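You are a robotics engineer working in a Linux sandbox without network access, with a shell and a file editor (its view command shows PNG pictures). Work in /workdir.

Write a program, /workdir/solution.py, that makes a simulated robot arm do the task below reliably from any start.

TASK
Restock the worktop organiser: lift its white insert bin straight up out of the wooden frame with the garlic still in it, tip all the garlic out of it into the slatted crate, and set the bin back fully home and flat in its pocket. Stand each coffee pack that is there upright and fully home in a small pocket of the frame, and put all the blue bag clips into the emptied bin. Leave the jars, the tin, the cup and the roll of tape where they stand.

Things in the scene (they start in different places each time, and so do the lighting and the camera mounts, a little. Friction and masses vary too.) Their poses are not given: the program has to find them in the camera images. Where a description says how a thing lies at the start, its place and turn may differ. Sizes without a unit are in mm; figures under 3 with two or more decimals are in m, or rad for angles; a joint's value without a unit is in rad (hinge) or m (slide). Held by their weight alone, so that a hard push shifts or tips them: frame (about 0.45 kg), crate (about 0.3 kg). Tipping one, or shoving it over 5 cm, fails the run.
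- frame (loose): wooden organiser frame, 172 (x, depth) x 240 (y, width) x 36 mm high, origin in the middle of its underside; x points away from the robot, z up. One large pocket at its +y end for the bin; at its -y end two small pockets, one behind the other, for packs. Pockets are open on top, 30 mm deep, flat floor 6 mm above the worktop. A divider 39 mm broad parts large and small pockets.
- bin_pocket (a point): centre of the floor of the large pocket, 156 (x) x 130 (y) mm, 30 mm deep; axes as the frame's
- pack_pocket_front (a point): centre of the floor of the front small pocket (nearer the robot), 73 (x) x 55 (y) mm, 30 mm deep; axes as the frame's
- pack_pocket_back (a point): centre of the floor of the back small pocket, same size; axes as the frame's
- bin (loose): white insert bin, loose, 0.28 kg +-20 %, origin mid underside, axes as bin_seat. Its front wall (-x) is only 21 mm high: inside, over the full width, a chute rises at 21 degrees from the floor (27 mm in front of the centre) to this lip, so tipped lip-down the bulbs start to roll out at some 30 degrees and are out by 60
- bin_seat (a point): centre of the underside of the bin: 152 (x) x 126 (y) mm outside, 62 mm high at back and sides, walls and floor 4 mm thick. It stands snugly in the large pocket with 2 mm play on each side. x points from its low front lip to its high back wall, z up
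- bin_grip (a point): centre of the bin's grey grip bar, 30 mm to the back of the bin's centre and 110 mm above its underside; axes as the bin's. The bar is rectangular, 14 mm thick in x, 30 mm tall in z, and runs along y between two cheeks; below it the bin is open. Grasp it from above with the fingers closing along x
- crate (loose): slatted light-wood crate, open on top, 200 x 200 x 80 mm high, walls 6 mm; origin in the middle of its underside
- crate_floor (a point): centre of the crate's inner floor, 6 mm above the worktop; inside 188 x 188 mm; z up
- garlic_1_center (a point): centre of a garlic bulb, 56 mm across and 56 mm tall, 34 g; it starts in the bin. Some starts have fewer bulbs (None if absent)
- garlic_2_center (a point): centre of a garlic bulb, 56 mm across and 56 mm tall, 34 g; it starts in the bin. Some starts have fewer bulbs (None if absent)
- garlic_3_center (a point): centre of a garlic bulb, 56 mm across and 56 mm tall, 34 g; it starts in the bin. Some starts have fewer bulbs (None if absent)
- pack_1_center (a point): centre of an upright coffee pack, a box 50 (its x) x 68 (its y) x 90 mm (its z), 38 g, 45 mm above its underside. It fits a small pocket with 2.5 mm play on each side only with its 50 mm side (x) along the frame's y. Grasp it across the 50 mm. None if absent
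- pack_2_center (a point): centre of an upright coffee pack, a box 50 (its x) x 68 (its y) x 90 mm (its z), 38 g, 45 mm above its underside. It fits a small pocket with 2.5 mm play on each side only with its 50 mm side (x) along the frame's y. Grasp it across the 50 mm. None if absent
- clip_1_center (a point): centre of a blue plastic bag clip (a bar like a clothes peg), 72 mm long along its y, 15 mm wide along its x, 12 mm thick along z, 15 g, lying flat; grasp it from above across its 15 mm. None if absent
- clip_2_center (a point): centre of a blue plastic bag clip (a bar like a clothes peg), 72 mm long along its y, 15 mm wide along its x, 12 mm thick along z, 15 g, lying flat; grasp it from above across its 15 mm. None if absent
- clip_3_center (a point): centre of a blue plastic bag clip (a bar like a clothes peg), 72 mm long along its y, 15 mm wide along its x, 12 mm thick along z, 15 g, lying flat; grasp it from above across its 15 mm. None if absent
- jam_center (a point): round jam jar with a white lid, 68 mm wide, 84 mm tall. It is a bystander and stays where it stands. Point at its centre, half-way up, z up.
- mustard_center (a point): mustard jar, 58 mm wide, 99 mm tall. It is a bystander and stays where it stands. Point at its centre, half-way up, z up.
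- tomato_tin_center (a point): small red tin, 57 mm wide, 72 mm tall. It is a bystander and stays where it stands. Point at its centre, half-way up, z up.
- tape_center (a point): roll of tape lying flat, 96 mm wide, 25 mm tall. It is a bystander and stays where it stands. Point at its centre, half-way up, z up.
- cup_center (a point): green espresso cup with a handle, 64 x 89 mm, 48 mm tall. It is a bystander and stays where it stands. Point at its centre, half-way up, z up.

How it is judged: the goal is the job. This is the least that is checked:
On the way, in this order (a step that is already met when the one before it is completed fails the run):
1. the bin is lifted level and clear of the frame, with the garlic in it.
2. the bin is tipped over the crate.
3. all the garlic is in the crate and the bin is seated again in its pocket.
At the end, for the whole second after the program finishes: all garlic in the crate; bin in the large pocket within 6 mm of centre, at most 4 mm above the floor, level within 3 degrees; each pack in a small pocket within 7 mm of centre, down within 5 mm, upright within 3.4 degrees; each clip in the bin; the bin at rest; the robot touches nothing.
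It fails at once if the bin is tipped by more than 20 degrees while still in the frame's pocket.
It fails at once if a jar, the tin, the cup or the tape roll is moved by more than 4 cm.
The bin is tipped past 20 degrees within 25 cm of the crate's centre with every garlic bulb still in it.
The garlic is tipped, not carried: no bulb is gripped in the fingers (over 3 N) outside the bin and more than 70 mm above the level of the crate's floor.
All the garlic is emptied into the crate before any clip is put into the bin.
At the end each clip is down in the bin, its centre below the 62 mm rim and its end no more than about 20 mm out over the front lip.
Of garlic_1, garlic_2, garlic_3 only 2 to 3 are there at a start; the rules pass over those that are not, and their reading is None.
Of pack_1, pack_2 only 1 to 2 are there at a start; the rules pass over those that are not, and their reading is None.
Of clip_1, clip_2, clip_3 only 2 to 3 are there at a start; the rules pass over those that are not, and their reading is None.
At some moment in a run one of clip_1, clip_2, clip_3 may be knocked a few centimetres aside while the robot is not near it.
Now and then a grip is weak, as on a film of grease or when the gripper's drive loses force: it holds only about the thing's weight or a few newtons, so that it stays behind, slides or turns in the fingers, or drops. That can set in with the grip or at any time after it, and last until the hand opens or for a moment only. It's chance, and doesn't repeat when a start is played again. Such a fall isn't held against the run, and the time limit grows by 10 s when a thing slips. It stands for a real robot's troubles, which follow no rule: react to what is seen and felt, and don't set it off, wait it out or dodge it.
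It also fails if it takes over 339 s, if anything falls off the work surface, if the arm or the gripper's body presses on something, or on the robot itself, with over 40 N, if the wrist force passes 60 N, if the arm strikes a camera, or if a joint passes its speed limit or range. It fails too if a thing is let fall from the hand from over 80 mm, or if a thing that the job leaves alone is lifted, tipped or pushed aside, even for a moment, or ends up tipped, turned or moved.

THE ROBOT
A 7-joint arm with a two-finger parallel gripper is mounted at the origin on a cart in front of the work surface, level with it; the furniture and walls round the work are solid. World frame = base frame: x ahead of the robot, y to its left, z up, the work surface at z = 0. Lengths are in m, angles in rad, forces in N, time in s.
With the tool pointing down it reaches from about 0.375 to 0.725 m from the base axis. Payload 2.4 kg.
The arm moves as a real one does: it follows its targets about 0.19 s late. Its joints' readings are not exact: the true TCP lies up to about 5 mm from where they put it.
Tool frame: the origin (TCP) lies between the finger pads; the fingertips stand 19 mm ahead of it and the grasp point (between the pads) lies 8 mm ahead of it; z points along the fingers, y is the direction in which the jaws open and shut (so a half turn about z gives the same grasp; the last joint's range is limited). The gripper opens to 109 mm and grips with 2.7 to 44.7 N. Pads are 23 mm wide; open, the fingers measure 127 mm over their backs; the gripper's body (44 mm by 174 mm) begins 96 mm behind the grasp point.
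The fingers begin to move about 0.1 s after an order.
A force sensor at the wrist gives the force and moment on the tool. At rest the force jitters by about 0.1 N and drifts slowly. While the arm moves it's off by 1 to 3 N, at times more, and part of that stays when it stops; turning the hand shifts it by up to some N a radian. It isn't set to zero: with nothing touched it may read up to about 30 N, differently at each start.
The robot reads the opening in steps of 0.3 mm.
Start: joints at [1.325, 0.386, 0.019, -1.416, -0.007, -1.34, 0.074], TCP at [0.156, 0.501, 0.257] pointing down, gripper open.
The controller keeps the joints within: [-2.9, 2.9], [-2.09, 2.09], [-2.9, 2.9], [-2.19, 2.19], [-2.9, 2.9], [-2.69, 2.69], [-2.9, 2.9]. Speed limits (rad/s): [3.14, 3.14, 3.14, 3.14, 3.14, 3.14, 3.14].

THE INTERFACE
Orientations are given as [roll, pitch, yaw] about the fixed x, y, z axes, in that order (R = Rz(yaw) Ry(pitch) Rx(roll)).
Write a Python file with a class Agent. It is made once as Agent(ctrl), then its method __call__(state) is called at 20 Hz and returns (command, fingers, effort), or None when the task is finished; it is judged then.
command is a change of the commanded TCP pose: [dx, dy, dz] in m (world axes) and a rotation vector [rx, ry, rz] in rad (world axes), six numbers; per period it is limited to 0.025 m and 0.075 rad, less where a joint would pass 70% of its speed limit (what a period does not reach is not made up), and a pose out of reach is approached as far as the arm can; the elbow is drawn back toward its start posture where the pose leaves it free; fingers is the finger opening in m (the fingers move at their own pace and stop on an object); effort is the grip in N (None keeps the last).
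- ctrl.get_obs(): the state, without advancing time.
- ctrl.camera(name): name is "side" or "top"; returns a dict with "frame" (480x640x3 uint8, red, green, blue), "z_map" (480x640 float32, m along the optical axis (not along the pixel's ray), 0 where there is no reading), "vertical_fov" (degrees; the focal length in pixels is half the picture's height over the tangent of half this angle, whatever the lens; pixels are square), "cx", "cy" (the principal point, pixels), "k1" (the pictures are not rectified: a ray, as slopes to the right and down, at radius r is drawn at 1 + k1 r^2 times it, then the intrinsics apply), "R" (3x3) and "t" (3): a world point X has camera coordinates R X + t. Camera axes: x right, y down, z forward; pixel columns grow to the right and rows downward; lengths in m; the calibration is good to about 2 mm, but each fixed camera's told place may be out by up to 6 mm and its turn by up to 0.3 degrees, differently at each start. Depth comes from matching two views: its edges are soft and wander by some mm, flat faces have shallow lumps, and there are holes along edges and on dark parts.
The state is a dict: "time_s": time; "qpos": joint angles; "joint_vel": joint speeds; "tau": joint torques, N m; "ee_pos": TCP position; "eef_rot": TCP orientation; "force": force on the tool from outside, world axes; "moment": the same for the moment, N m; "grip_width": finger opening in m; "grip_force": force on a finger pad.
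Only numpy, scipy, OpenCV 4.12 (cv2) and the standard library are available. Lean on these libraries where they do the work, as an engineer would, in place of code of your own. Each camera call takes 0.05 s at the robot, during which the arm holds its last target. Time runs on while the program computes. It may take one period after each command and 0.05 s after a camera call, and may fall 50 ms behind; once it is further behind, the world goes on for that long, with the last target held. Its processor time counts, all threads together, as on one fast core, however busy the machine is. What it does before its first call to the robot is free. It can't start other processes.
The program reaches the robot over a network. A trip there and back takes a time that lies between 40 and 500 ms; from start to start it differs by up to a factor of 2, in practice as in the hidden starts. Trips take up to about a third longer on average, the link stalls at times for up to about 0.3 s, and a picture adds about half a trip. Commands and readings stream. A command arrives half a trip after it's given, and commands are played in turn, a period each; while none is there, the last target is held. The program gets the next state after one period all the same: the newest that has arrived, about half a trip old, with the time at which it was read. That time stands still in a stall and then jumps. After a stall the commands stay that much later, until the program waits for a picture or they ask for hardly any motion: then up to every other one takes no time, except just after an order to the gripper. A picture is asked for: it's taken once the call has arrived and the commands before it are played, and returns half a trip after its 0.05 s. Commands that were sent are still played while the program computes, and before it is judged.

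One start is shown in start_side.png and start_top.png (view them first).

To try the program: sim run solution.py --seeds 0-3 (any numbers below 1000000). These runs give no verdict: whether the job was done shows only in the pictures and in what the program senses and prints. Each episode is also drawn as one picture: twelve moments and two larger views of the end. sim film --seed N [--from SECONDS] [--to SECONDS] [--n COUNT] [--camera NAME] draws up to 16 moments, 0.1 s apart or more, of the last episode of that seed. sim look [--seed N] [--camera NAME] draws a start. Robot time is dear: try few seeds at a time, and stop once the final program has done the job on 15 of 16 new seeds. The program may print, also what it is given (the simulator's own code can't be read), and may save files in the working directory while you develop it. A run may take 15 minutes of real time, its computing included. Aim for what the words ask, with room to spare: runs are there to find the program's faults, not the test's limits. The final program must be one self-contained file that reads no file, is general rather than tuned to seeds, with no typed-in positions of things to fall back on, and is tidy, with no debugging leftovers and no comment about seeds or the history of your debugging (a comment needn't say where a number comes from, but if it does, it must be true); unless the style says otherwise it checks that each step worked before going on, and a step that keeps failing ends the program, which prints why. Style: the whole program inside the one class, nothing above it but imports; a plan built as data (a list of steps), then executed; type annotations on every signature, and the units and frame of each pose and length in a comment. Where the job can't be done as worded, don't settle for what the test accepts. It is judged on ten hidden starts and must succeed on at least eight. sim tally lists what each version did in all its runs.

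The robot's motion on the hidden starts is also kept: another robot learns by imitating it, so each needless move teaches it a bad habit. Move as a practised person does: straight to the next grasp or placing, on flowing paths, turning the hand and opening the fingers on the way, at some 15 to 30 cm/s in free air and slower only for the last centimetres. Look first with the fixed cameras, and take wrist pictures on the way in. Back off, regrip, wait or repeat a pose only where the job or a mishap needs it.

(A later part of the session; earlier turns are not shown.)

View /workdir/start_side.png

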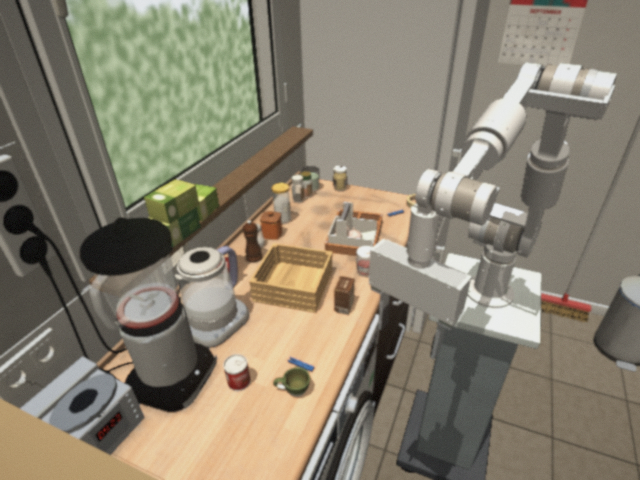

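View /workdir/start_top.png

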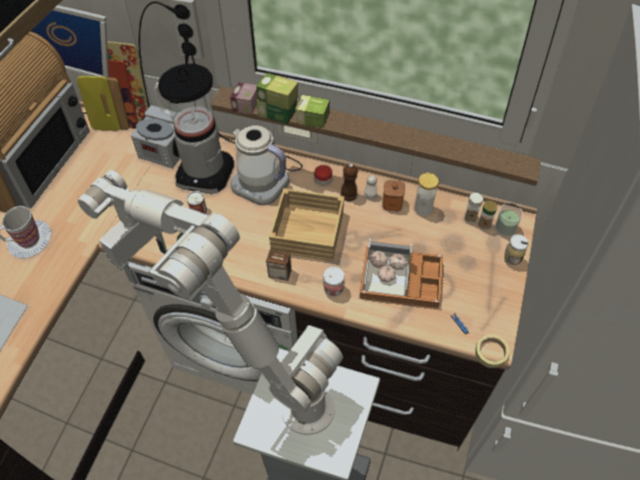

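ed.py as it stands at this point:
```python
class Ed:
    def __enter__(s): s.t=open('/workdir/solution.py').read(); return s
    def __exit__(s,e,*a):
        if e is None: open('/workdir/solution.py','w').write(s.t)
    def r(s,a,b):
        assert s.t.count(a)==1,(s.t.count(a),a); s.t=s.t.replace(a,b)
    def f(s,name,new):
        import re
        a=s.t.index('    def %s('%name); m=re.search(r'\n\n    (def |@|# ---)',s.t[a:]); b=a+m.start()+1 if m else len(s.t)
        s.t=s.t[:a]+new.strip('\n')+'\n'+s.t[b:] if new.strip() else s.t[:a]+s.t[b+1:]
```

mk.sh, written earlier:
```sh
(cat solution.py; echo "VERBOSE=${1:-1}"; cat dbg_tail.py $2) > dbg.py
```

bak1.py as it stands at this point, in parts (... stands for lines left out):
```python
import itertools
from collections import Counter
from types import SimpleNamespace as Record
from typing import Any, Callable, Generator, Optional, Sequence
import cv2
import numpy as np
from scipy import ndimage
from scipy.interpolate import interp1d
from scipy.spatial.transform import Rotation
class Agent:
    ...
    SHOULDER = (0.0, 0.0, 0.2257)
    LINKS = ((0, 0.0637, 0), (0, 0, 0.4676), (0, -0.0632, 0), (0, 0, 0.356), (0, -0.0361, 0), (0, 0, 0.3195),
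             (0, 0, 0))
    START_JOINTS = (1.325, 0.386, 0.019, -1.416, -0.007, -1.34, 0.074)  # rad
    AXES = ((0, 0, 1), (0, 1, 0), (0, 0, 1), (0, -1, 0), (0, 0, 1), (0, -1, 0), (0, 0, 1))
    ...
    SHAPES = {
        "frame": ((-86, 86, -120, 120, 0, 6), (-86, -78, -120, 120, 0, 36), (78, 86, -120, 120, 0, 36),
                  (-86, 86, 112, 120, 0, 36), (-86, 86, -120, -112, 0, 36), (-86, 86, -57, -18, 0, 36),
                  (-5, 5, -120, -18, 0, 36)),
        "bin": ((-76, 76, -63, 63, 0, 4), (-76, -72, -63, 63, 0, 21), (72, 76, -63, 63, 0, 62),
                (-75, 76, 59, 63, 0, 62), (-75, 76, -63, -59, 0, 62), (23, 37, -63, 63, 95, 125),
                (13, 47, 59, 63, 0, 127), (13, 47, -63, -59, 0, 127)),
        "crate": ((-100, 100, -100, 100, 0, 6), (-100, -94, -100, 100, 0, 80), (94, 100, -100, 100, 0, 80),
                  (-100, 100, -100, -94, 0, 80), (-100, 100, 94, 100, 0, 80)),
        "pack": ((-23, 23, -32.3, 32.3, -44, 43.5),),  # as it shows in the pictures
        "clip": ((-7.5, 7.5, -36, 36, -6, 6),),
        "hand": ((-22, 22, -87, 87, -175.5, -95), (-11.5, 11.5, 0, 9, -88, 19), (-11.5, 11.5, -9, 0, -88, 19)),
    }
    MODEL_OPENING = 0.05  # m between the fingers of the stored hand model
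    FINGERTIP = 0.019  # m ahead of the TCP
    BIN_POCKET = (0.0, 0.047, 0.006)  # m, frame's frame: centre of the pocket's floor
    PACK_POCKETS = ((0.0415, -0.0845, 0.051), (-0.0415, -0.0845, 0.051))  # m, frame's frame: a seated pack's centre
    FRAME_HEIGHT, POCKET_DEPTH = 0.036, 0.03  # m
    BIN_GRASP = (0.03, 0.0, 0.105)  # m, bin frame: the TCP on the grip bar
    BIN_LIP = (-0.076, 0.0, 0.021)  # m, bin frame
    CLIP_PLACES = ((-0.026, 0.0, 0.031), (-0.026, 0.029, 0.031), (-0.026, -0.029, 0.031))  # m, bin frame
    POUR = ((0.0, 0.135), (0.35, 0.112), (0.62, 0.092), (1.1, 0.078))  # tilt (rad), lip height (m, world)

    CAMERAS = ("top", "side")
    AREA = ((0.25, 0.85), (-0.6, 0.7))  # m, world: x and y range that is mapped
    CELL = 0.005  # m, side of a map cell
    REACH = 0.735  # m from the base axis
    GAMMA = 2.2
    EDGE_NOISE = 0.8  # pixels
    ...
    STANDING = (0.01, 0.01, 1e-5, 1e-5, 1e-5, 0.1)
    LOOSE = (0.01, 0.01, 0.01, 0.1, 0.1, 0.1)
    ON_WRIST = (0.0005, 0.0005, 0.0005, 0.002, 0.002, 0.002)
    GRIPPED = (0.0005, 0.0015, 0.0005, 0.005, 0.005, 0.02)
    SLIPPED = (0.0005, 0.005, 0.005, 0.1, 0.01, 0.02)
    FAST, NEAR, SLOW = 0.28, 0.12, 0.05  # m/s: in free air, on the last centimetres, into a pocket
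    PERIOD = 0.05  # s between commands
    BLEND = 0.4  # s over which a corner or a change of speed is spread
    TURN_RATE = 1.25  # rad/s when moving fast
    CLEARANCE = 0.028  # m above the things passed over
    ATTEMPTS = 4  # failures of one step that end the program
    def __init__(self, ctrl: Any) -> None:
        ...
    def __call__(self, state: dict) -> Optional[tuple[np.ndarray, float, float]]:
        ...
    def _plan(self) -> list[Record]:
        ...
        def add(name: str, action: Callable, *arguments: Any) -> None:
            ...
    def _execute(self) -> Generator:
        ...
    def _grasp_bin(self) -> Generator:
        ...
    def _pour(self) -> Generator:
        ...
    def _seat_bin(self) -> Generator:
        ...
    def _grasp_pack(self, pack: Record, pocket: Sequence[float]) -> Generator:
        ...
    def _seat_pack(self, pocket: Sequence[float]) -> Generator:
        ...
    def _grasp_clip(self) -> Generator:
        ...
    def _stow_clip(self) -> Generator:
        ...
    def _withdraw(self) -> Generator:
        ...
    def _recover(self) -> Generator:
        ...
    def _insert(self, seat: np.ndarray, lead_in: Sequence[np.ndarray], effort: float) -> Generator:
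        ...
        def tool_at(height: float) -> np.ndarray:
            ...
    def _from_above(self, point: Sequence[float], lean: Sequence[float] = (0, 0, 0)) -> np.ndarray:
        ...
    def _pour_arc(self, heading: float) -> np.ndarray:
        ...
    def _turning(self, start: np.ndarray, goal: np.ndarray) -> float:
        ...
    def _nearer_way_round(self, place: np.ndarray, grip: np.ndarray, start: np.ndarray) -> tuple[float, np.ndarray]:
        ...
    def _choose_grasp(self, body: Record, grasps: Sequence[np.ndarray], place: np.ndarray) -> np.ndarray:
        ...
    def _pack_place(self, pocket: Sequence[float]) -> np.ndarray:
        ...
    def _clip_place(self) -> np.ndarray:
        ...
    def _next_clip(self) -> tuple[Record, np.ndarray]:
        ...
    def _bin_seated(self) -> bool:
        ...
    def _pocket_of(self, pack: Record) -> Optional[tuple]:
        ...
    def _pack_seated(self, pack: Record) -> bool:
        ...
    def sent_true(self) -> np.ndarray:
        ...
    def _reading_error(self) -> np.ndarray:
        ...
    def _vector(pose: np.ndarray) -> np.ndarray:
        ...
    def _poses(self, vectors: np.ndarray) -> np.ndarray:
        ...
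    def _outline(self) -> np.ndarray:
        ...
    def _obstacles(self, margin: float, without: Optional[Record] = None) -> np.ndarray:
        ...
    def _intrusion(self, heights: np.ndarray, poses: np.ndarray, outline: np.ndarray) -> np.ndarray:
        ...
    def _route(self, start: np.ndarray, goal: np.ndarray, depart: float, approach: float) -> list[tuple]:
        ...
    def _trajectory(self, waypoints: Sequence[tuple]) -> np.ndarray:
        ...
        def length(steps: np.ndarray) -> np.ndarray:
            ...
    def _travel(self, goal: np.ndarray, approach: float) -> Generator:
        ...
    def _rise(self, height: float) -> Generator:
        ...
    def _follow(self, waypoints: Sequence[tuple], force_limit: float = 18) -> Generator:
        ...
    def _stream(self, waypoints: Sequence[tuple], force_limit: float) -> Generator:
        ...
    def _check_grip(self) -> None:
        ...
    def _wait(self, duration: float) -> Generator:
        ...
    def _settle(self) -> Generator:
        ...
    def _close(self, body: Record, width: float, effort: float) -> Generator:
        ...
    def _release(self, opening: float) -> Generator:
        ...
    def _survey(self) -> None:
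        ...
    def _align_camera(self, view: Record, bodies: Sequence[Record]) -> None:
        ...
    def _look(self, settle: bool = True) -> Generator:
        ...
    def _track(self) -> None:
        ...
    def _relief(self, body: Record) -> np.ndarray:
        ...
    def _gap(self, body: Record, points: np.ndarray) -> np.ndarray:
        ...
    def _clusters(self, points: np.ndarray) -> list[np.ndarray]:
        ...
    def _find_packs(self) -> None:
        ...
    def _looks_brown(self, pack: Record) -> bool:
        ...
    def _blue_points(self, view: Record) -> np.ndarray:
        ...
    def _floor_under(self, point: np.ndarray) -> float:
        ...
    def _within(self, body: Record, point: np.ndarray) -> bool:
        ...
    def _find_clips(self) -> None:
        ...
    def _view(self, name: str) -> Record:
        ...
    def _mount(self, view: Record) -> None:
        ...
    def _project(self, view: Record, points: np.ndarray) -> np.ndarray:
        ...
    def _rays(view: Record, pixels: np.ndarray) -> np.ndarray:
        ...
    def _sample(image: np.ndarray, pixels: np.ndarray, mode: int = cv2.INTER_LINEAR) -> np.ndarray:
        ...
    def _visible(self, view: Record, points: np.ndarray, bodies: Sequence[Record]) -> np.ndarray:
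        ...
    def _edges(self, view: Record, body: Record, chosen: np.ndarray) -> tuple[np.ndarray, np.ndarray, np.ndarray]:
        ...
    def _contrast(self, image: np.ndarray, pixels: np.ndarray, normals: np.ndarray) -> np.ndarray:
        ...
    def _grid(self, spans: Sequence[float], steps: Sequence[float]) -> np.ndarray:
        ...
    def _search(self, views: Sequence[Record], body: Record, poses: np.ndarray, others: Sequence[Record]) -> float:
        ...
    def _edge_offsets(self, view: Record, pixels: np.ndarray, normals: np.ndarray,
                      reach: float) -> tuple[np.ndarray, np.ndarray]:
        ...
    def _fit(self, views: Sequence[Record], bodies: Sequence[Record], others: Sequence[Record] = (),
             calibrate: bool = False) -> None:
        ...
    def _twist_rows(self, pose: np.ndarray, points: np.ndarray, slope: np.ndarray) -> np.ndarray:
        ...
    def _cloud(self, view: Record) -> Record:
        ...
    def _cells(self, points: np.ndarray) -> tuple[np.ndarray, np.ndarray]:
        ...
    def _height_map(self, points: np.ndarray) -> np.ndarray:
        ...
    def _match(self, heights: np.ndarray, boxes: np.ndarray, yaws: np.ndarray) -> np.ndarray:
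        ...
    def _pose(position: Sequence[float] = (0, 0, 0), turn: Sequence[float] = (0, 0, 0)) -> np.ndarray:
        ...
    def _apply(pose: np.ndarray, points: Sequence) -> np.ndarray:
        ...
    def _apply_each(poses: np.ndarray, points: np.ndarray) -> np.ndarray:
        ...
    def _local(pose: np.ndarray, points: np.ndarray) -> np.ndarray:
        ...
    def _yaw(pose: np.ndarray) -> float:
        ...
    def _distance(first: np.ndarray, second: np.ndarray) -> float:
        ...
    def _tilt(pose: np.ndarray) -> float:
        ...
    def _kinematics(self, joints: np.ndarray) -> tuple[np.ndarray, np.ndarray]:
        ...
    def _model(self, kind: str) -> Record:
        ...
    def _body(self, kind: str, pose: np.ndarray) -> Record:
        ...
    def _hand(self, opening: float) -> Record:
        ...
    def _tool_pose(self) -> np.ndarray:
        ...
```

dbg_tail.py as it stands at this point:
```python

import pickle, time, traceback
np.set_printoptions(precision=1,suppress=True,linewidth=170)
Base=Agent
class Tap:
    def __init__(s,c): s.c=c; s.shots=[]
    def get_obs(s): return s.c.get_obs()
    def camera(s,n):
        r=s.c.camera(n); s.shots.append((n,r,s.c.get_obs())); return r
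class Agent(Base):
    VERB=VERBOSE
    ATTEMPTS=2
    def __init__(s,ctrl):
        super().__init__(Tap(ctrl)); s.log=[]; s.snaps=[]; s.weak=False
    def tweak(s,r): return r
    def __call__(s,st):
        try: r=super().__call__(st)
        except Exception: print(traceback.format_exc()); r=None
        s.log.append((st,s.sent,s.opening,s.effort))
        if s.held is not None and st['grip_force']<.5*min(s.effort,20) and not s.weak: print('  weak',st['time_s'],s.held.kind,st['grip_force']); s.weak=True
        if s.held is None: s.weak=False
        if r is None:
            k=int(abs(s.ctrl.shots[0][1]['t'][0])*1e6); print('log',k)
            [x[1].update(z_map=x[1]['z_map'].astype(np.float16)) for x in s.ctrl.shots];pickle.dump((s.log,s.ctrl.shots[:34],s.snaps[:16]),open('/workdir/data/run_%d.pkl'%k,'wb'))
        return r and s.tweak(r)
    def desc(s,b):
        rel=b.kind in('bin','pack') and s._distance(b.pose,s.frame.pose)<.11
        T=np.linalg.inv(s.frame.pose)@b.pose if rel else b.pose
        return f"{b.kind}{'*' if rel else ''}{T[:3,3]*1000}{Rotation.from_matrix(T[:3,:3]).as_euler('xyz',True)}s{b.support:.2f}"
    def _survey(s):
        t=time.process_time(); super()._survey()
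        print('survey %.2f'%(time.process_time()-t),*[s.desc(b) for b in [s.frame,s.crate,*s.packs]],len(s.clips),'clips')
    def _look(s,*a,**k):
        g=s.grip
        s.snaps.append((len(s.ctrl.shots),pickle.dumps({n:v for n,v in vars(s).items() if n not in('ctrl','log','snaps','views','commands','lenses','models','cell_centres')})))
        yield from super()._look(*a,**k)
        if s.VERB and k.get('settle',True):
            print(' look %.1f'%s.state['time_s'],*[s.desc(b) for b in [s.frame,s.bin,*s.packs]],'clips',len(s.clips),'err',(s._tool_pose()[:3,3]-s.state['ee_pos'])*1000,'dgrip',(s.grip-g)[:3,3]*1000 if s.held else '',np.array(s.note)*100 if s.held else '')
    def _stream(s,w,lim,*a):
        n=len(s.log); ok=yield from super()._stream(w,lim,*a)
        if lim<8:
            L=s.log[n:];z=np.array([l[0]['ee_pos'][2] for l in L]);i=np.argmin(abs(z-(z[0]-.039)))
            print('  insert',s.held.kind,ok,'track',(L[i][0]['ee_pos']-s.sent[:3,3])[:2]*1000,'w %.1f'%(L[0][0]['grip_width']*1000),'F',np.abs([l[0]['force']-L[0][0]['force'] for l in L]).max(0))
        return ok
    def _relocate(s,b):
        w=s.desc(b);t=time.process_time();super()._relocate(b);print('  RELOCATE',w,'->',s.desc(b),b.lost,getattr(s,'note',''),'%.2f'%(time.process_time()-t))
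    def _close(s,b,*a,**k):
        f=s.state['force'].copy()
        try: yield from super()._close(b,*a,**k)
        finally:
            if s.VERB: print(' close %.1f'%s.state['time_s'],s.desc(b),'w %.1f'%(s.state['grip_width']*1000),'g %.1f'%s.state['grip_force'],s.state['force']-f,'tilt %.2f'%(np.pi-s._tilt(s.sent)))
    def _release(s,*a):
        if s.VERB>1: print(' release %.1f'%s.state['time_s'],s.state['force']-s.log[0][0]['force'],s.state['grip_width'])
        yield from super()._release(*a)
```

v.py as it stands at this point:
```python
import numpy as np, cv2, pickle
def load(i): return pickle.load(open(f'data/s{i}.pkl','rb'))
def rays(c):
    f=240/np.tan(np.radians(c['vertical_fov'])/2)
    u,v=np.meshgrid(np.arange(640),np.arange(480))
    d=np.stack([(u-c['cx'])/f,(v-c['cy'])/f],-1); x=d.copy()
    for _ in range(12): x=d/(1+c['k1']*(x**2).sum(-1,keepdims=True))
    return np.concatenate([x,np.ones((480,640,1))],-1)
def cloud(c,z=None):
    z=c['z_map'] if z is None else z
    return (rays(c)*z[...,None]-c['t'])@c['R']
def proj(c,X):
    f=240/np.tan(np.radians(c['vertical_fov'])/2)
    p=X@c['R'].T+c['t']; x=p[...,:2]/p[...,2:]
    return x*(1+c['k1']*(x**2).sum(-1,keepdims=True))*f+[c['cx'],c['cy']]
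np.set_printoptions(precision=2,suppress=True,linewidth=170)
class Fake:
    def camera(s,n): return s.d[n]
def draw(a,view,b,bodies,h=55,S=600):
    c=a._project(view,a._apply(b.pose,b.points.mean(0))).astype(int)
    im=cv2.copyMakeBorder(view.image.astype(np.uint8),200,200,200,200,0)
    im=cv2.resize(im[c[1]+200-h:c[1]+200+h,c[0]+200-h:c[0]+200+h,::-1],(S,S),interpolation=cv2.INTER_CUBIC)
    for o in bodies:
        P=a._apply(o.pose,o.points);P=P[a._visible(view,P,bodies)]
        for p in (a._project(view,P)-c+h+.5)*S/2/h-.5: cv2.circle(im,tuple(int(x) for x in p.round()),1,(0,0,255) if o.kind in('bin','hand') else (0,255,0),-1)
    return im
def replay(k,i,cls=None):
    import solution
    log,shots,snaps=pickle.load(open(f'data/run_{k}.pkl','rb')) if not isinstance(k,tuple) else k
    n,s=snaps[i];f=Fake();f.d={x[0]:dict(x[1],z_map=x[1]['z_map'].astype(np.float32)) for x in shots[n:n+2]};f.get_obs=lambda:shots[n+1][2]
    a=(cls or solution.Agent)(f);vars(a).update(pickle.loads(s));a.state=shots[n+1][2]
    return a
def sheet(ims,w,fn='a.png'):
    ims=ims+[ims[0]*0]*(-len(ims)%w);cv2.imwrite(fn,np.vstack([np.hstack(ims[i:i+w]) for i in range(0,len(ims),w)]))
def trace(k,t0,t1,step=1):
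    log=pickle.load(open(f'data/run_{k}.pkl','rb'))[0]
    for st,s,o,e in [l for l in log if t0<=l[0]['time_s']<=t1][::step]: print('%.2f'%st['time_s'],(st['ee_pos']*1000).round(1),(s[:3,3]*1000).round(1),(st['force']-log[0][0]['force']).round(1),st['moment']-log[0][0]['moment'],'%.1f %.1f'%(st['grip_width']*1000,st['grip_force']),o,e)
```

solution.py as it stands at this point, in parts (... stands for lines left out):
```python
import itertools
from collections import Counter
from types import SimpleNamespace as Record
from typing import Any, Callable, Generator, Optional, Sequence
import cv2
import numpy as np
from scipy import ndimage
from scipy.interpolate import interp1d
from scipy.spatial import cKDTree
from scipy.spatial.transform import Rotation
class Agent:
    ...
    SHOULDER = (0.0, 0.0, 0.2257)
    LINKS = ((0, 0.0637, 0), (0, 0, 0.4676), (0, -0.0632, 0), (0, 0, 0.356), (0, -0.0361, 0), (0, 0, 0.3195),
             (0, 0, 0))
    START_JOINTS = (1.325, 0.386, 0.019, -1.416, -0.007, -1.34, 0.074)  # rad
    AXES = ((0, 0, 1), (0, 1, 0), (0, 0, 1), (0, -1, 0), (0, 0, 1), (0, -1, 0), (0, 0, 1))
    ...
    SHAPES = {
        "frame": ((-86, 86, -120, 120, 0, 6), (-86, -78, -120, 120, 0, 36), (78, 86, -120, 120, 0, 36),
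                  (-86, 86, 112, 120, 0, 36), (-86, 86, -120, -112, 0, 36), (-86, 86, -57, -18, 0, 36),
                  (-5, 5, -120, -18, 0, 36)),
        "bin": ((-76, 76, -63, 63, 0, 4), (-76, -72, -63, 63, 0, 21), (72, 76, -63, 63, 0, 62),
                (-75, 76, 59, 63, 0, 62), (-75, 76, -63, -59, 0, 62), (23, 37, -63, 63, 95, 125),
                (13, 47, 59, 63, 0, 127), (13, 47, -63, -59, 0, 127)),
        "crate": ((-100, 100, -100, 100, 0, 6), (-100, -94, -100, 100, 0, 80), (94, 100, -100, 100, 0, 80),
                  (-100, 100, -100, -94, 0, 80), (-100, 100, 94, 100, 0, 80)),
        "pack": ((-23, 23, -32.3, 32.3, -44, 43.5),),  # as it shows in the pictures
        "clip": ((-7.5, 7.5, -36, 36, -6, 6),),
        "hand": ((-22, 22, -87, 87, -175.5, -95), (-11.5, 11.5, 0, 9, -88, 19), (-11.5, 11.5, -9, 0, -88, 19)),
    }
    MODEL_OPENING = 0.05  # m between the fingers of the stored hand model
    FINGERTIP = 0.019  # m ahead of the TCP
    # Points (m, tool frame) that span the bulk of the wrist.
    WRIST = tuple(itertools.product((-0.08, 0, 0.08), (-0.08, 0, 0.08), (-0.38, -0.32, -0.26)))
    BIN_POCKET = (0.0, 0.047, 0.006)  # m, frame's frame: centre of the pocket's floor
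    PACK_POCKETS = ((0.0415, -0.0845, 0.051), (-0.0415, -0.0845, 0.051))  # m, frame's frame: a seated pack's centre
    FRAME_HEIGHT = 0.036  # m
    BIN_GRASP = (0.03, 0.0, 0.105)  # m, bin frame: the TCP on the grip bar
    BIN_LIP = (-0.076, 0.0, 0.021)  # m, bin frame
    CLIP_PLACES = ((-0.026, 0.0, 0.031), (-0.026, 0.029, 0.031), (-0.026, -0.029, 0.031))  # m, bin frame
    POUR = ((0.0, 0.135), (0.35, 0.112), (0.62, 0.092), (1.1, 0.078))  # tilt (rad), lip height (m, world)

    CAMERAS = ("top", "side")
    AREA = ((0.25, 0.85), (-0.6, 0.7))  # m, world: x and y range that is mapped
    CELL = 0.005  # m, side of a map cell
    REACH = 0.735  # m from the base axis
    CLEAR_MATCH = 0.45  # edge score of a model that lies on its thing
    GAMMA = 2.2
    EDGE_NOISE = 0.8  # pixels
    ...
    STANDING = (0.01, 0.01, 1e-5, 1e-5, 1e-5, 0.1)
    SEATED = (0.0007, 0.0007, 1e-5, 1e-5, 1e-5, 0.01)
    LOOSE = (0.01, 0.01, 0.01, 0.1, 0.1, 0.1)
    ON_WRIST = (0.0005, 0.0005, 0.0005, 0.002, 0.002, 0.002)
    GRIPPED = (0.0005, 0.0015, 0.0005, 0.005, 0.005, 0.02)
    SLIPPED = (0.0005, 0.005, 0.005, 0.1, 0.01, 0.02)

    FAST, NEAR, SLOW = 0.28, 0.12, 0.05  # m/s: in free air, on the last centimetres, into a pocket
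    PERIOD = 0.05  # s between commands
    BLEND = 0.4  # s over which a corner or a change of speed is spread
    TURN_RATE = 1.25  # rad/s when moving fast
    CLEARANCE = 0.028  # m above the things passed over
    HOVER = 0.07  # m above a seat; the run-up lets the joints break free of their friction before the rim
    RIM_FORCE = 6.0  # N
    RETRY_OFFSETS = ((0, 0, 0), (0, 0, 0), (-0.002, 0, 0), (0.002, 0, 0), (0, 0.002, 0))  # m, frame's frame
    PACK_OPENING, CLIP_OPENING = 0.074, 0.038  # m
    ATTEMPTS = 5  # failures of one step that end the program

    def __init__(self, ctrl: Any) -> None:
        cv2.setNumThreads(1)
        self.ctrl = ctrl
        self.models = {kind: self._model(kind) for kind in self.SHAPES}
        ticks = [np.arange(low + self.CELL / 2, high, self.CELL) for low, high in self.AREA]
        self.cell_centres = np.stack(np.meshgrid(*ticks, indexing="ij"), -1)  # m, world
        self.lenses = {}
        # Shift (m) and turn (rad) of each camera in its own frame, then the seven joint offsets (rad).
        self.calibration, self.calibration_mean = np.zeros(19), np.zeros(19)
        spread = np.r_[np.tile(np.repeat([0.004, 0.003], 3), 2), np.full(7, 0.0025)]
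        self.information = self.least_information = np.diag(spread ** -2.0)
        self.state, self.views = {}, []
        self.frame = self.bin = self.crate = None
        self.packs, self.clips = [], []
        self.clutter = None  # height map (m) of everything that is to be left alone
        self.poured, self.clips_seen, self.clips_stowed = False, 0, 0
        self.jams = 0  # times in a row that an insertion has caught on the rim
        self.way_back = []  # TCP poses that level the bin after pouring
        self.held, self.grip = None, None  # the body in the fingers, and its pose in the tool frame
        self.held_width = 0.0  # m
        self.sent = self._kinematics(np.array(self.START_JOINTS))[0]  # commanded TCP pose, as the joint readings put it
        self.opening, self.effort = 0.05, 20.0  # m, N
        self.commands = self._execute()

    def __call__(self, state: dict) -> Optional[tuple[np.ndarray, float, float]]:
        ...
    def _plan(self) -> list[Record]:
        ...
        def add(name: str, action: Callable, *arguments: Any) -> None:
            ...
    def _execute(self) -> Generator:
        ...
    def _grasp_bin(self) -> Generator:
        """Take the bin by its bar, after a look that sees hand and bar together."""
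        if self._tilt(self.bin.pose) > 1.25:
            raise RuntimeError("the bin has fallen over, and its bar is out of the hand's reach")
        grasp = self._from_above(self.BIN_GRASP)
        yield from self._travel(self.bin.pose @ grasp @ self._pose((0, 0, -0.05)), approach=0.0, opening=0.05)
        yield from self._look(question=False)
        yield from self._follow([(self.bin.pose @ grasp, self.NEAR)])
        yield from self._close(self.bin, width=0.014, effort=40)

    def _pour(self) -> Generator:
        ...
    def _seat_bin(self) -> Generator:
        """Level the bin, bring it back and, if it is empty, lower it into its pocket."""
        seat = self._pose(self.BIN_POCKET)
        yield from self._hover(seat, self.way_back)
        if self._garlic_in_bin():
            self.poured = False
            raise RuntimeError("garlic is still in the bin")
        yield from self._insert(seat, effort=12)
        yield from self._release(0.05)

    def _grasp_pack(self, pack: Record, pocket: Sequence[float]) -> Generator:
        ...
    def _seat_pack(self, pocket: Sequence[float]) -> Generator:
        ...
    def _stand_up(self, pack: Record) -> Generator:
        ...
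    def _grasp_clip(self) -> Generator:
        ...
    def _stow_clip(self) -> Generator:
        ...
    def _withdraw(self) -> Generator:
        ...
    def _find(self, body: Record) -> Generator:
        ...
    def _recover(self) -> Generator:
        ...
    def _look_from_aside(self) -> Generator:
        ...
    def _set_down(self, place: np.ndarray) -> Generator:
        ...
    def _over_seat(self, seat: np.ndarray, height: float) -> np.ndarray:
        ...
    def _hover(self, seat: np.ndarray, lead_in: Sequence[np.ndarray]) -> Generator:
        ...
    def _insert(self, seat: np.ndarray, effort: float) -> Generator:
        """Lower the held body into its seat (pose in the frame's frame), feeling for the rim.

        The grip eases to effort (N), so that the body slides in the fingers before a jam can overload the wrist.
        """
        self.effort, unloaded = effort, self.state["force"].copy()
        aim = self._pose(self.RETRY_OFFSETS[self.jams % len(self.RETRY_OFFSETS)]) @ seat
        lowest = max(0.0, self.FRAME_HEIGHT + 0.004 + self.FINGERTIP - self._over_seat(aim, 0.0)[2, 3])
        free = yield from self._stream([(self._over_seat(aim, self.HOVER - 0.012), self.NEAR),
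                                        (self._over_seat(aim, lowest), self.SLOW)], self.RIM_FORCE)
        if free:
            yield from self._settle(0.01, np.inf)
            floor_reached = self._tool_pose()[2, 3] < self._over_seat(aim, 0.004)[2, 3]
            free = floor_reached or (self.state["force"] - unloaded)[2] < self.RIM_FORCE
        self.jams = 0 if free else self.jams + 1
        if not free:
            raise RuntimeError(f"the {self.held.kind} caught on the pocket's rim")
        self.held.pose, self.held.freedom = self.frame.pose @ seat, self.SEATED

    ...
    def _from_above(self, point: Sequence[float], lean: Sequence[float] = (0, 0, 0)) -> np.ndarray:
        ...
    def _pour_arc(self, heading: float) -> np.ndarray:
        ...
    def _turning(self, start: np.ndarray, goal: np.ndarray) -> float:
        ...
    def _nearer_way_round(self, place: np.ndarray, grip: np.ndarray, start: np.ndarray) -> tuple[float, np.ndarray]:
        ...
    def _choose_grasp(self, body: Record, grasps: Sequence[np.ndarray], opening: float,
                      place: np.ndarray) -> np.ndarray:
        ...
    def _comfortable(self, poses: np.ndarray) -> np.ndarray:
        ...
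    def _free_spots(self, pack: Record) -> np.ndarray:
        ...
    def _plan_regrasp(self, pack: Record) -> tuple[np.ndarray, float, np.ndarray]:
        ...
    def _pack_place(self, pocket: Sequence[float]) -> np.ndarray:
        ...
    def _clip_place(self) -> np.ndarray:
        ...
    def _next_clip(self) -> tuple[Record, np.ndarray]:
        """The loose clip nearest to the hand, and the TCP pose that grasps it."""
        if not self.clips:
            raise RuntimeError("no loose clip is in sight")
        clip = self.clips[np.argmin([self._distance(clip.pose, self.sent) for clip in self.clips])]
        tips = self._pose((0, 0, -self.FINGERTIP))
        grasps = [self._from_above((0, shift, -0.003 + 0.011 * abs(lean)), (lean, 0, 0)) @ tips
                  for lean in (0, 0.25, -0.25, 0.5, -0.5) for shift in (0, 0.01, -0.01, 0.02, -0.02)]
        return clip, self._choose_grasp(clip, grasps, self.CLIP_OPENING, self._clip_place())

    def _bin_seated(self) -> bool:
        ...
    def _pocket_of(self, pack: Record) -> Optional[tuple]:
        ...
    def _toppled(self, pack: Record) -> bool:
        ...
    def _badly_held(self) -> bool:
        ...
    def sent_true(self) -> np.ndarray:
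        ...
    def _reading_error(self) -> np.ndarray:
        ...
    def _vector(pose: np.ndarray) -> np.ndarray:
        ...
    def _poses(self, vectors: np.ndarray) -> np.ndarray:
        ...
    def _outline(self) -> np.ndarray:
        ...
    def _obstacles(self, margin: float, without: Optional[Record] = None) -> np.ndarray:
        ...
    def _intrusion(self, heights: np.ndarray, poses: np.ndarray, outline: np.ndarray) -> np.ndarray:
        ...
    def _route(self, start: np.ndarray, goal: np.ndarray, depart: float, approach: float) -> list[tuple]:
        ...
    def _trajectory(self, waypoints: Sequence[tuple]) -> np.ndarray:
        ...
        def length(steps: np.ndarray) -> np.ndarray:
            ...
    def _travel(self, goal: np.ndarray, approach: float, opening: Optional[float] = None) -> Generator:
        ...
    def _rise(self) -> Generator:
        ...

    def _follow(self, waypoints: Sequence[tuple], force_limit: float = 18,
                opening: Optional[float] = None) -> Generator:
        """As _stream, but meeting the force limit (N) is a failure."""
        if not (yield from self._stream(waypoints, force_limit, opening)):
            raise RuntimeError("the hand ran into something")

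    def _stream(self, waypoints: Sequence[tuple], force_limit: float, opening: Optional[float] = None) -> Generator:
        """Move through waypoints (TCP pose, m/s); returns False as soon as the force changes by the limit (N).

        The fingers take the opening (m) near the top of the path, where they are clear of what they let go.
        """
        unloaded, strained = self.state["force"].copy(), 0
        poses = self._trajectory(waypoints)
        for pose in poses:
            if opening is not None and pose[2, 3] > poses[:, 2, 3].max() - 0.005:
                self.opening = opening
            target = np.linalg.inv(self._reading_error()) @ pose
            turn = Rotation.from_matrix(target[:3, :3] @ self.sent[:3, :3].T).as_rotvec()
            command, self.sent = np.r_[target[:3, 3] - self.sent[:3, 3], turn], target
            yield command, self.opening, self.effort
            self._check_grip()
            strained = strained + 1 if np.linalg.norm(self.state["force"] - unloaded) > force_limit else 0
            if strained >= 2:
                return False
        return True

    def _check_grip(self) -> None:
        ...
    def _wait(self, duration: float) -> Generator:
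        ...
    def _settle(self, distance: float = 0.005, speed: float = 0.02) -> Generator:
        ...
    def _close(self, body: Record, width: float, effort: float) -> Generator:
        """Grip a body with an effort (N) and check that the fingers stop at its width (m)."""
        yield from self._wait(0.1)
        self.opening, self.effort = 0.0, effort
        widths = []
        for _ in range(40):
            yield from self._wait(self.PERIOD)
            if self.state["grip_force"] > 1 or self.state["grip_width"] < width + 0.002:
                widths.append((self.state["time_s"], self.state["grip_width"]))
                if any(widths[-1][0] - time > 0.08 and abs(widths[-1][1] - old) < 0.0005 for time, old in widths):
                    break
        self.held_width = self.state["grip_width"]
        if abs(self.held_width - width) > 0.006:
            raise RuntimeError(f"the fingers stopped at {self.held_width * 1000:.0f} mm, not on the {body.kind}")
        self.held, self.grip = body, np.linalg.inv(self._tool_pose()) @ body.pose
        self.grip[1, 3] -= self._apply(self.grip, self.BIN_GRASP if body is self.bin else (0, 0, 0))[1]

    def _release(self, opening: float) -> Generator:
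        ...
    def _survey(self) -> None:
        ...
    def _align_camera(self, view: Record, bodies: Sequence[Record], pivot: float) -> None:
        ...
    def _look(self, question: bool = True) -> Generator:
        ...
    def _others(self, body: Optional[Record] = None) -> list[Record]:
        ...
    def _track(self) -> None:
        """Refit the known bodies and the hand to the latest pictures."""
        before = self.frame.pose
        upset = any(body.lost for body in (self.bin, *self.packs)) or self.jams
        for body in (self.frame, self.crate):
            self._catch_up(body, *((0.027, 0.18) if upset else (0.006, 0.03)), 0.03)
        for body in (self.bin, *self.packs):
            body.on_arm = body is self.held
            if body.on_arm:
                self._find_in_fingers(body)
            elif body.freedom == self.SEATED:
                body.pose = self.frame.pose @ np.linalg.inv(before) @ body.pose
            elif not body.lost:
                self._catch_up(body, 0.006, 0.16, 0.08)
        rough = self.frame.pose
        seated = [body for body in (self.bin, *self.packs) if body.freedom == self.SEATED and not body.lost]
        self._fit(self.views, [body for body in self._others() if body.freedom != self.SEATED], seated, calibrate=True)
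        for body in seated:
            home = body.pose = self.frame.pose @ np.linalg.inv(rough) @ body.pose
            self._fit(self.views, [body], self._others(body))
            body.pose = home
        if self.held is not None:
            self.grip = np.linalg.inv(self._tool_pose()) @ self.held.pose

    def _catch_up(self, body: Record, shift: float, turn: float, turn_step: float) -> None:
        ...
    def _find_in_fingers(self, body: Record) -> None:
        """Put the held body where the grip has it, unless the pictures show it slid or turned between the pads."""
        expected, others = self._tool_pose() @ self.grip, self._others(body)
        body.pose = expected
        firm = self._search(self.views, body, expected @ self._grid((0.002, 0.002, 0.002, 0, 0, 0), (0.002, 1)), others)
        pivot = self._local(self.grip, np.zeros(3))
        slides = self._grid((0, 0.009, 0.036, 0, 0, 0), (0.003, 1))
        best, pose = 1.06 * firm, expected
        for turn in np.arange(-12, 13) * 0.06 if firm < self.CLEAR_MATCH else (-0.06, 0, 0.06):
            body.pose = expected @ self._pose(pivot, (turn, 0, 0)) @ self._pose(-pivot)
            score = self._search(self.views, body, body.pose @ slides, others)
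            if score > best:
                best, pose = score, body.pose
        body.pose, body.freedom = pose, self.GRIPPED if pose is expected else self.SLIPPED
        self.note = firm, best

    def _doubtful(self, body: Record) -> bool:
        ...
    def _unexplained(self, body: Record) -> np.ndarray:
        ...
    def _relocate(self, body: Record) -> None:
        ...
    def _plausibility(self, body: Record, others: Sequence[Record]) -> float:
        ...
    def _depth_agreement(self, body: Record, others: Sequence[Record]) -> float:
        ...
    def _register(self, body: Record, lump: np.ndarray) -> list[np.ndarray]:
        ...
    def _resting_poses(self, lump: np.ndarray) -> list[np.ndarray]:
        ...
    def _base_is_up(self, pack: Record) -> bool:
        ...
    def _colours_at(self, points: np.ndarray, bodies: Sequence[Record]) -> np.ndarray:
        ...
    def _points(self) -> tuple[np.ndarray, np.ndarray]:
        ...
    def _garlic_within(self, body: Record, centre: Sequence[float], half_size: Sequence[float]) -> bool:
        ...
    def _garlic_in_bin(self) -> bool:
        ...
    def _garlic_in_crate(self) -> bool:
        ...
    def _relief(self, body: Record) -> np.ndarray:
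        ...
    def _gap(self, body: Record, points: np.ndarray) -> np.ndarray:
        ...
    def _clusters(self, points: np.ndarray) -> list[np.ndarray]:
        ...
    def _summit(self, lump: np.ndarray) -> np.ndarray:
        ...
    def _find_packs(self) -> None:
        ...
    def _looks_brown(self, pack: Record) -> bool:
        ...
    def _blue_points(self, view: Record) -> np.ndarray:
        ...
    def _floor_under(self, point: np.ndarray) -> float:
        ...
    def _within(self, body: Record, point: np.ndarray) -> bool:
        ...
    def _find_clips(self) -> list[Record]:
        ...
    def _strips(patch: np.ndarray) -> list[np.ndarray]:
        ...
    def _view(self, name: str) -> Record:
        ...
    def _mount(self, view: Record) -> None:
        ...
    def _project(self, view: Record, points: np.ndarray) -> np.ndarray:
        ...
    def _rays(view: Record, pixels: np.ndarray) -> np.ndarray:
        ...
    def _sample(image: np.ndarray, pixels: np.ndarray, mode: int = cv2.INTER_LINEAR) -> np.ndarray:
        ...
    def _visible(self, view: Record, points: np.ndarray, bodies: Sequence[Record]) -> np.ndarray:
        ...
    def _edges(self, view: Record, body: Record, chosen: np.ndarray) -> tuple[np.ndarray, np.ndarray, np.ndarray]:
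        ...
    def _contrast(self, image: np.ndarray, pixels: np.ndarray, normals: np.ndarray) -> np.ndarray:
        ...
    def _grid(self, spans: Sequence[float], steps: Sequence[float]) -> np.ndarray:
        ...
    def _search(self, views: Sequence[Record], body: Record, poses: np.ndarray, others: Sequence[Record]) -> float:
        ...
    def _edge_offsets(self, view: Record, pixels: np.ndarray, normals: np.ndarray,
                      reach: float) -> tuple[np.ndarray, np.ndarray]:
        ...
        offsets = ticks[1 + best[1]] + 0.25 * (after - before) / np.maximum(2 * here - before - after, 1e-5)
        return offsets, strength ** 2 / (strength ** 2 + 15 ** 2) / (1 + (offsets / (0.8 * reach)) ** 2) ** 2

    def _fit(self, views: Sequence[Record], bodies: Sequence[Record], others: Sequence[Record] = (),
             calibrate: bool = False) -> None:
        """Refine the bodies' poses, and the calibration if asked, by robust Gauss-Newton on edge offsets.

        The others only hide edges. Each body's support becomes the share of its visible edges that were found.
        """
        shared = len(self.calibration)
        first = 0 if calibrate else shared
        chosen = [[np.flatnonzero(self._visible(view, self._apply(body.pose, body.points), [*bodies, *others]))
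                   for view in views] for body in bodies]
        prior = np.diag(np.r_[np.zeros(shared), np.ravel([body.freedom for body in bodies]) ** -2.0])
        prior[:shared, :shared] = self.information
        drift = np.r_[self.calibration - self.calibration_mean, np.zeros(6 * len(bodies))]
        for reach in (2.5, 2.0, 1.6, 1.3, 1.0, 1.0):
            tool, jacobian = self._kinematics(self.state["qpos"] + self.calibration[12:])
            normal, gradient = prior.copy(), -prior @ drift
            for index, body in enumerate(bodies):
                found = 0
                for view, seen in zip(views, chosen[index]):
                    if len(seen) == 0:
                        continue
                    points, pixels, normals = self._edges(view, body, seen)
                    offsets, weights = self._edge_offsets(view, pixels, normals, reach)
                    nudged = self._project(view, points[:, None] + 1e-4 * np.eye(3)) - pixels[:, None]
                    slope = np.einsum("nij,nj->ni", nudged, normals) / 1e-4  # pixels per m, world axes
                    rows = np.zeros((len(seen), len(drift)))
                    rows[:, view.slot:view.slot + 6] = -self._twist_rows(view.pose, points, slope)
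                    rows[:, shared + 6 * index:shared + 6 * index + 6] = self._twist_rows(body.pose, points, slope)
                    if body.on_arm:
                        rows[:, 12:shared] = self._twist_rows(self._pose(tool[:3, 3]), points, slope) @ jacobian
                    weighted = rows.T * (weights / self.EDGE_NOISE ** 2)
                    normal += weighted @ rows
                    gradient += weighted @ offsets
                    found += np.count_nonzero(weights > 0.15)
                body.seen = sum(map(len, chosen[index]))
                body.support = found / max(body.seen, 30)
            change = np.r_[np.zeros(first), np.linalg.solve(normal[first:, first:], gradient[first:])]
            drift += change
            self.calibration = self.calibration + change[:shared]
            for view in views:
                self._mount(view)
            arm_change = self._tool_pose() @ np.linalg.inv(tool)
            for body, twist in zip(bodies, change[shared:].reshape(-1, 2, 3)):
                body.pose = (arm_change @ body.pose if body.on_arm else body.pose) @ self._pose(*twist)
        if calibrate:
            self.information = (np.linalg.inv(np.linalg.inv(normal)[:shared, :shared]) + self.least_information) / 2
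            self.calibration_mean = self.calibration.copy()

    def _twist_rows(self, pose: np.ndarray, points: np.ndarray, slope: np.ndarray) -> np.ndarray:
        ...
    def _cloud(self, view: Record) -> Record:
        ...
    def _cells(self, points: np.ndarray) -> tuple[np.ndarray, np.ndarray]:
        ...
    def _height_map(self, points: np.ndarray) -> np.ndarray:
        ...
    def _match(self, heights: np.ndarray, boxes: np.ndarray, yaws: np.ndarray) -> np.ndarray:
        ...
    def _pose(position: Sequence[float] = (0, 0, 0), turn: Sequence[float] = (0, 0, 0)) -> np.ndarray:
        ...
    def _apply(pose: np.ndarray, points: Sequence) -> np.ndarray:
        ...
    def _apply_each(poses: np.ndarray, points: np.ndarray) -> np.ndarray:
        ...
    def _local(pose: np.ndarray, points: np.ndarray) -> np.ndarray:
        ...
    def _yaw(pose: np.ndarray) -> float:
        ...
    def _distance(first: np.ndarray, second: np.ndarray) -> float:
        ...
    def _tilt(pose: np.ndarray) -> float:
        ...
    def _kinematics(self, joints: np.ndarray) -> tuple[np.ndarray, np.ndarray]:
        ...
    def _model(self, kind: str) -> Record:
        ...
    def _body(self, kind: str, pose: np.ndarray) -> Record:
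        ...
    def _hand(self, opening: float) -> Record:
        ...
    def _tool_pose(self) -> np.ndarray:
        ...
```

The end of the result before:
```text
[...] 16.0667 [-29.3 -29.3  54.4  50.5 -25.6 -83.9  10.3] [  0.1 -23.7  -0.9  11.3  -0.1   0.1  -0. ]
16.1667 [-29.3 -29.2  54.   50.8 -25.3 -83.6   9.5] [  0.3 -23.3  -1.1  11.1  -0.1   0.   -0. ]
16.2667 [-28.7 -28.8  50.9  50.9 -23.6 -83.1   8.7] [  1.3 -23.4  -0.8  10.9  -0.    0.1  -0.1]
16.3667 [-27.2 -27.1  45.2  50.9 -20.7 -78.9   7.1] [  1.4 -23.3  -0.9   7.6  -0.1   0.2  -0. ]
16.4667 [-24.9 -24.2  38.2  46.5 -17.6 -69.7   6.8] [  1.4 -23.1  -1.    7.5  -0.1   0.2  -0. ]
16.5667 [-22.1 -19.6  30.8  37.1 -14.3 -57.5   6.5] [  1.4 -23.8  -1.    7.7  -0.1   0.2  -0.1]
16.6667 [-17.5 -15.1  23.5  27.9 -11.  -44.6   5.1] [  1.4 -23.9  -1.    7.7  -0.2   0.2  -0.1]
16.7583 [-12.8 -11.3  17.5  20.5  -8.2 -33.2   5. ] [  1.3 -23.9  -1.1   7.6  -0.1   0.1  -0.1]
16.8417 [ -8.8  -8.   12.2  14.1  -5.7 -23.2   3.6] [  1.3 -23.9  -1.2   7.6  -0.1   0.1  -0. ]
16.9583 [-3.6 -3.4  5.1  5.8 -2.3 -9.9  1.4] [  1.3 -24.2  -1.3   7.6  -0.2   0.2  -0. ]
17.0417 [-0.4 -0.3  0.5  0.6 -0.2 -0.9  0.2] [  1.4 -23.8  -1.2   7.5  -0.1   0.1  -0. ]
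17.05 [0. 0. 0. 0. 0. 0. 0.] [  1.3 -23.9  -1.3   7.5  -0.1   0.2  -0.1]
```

```bash
cd /workdir; python3 - <<'E'
from ed import Ed
with Ed() as e:
    e.r('''        prior[:shared, :shared] = self.information
''','''        kept = len(self.covariance)
        if calibrate:
            prior[:kept, :kept] = np.linalg.inv(self.covariance)
''')
    e.r("self.information = (np.linalg.inv(np.linalg.inv(normal)[:shared, :shared]) + self.least_information) / 2","self.covariance = self.FADING * np.linalg.inv(normal)[:kept, :kept]")
    e.r("np.full(7, 0.0025)]\n        self.information = self.least_information = np.diag(spread ** -2.0)","np.full(7, 0.0025), self.STANDING]\n        self.covariance = np.diag(spread ** 2)  # of the calibration and the frame's pose together")
    e.r("        The others only hide edges. Each body's support becomes the share of its visible edges that were found.","        To calibrate, the frame must come first. The others only hide edges. Each body's support becomes the\n        share of its visible edges that were found.")
    e.r("    GAMMA =","    FADING = 1.3  # growth of the calibration's variance from one look to the next\n    GAMMA =")
    e.r('''else (0.006, 0.03)), 0.03)
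''','''else (0.006, 0.03)), 0.03)
        unrest = 1.0 if upset or self.frame.pose is not before else 0.015
        self.covariance[-6:, -6:] += np.diag(np.multiply(self.STANDING, unrest) ** 2)
''')
    e.r("best, pose = 1.06 * firm, expected","best, pose = 1.15 * firm, expected")
    e.r('''        yield from self._close(self.bin, width=0.014, effort=40)
''','''        yield from self._close(self.bin, width=0.014, effort=40)
        self.bin_origin = np.linalg.inv(self._reading_error()) @ self._over_seat(self._pose(self.BIN_POCKET), 0.0)
''')
    e.r("        self.way_back = []  #","        self.bin_origin = None  # TCP pose, as the joint readings put it, at which the grasped bin was seated\n        self.way_back = []  #")
    e.r('''        yield from self._insert(seat, effort=12)
''','''        # The arm repeats a pose better than the cameras measure one, so unless they show that something has
        # shifted, the aim leans toward where the bin was taken from.
        offset = np.linalg.inv(self.frame.pose @ seat) @ self._reading_error() @ self.bin_origin @ self.grip
        turn = Rotation.from_matrix(offset[:3, :3]).as_rotvec()
        if not self.jams and np.linalg.norm(offset[:3, 3]) < 0.0035 and np.linalg.norm(turn) < 0.025:
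            seat = seat @ self._pose(0.6 * offset[:3, 3], 0.6 * turn)
        yield from self._insert(seat, effort=15)
''')
    e.r("effort=6","effort=8")
    e.r('''        free = yield from self._stream([(self._over_seat(aim, self.HOVER - 0.012), self.NEAR),
                                        (self._over_seat(aim, lowest), self.SLOW)], self.RIM_FORCE)
''','''        stages = ((self.POCKET_DEPTH + 0.008, self.SLOW), (self.POCKET_DEPTH - 0.007, self.CREEP), (lowest, self.SLOW))
        free = yield from self._stream([(self._over_seat(aim, height), speed) for height, speed in stages],
                                       (12, 12, self.RIM_FORCE))
''')
    e.r("FRAME_HEIGHT = 0.036","FRAME_HEIGHT, POCKET_DEPTH = 0.036, 0.03")
    e.r("RIM_FORCE = 6.0  # N","RIM_FORCE = 4.0  # N, upward")
    e.r("FAST, NEAR, SLOW = 0.28, 0.12, 0.05  # m/s: in free air, on the last centimetres, into a pocket","FAST, NEAR = 0.28, 0.12  # m/s: in free air, on the last centimetres\n    SLOW, CREEP = 0.07, 0.016  # m/s: into a pocket, past its rim")
    e.r('np.linalg.norm(self.state["force"] - unloaded) > force_limit','(np.abs(self.state["force"] - unloaded) > force_limit).any()')
    e.r("def _stream(self, waypoints: Sequence[tuple], force_limit: float, opening","def _stream(self, waypoints: Sequence[tuple], force_limit: float | Sequence[float],\n                opening")
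    e.r("as soon as the force changes by the limit (N).","once the force changes by a limit (N, world).")
    e.r('if self.state["grip_force"] > 1 or self.state','if self.state["grip_force"] > 0.6 * effort or self.state')
    e.r("-0.003 + 0.011 * abs(lean)","-0.001 + 0.011 * abs(lean)")
s=open('dbg_tail.py').read().replace("if lim<8","if np.ndim(lim)").replace("min(s.effort,20)","min(s.effort,8)");open('dbg_tail.py','w').write(s)
E
cat > seq.py <<'E'
# sequential replay of the first looks with the current estimator
from v import *
from solution import Agent
import sys
def run(k):
    log,shots,snaps=pickle.load(open(f'data/run_{k}.pkl','rb'));f=Fake();a=Agent(f)
    def give(n):
        f.d={x[0]:dict(x[1],z_map=x[1]['z_map'].astype(np.float32)) for x in shots[n:n+2]};f.get_obs=lambda:shots[n+1][2];a.state=shots[n+1][2]
    give(0);a._survey();cl=[log[i][0] for i in range(1,len(log)) if log[i][0]['grip_force']>15 and log[i-1][0]['grip_force']<=15]
    for j,(n,_) in enumerate(snaps[:3]):
        if j==1:
            a.state=cl[0];list(a._close(a.bin,.014,40));org=np.linalg.inv(a._reading_error())@a._over_seat(a._pose(a.BIN_POCKET),0)
        give(n);list(a._look(False));print(k,j,a.frame.pose[:2,3]*1000,round(np.degrees(a._yaw(a.frame.pose)),2),(a._tool_pose()[:3,3]-a.state['ee_pos'])*1000)
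    o=np.linalg.inv(a.frame.pose@a._pose(a.BIN_POCKET))@a._reading_error()@org@a.grip;print('    A-B',o[:3,3]*1000,np.degrees(a._yaw(o)))
for k in(52522,62270,85740,61472):run(k)
E
sh mk.sh; python3 seq.py; python3 - <<'E'
from v import *
ims=[]
for k in(62270,85740):
    log,shots,snaps=D=pickle.load(open(f'data/run_{k}.pkl','rb'));a=replay(D,len(snaps)-1);a.covariance=np.eye(25)*1e-6;list(a._look(False));c=a.clips[0];print(c.pose[:3,3],[s[0] for s in shots[snaps[-1][0]:]])
    ims+=[draw(a,v,c,[c],40,400) for v in a.views]
    for n,s,st in shots[snaps[-1][0]+2:]:
        a.ctrl.d={n:dict(s,z_map=s['z_map'].astype(np.float32))};a.state=st;a.views=[a._view(n)];ims.append(draw(a,a.views[0],c,[],40,400));print(len(a._blue_points(a.views[0])),[len(p) for p in a._clusters(a._blue_points(a.views[0]))],a._find_clips())
sheet(ims,4)
E
```

View /workdir/a.png

```text
unused {'note'}
52522 0 [519.16 -98.25] 10.31 [-1.19 -2.4  -0.52]
52522 1 [521.31 -99.14] 10.36 [ 0.63 -1.69 -0.22]
52522 2 [520.97 -98.03] 10.44 [ 0.95 -1.63 -0.56]
    A-B [ 0.6  -0.85  0.49] -0.1617905527459943
62270 0 [618.71 184.85] -9.62 [-0.39 -2.33 -1.2 ]
62270 1 [618.47 182.92] -9.27 [-2.07 -2.17 -0.37]
62270 2 [618.37 183.49] -9.13 [-0.29 -2.21 -0.95]
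    A-B [-0.21  1.14  0.84] -0.7141298391223898
85740 0 [596.88 137.71] -2.81 [ 0.54 -1.99  0.21]
85740 1 [596.04 137.95] -2.81 [-0.91 -1.17 -0.57]
85740 2 [596.12 138.22] -2.79 [ 0.38 -1.08  0.13]
    A-B [-0.05 -0.17  0.34] -0.07214231836582635
61472 0 [ 560.16 -185.71] -6.11 [-0.17 -0.36  1.17]
61472 1 [ 560.93 -186.26] -5.96 [0.19 0.09 0.53]
61472 2 [ 560.57 -185.77] -5.88 [0.19 0.15 1.97]
    A-B [-0.25 -0.23  2.23] 0.04341985407875417
[0.4  0.43 0.01] ['top', 'side', 'side', 'top']
13 [13] []
144 [23, 121] []
[ 0.39 -0.31  0.01] ['top', 'side', 'top', 'side']
59 [20, 39] []
54 [20, 34] []
```

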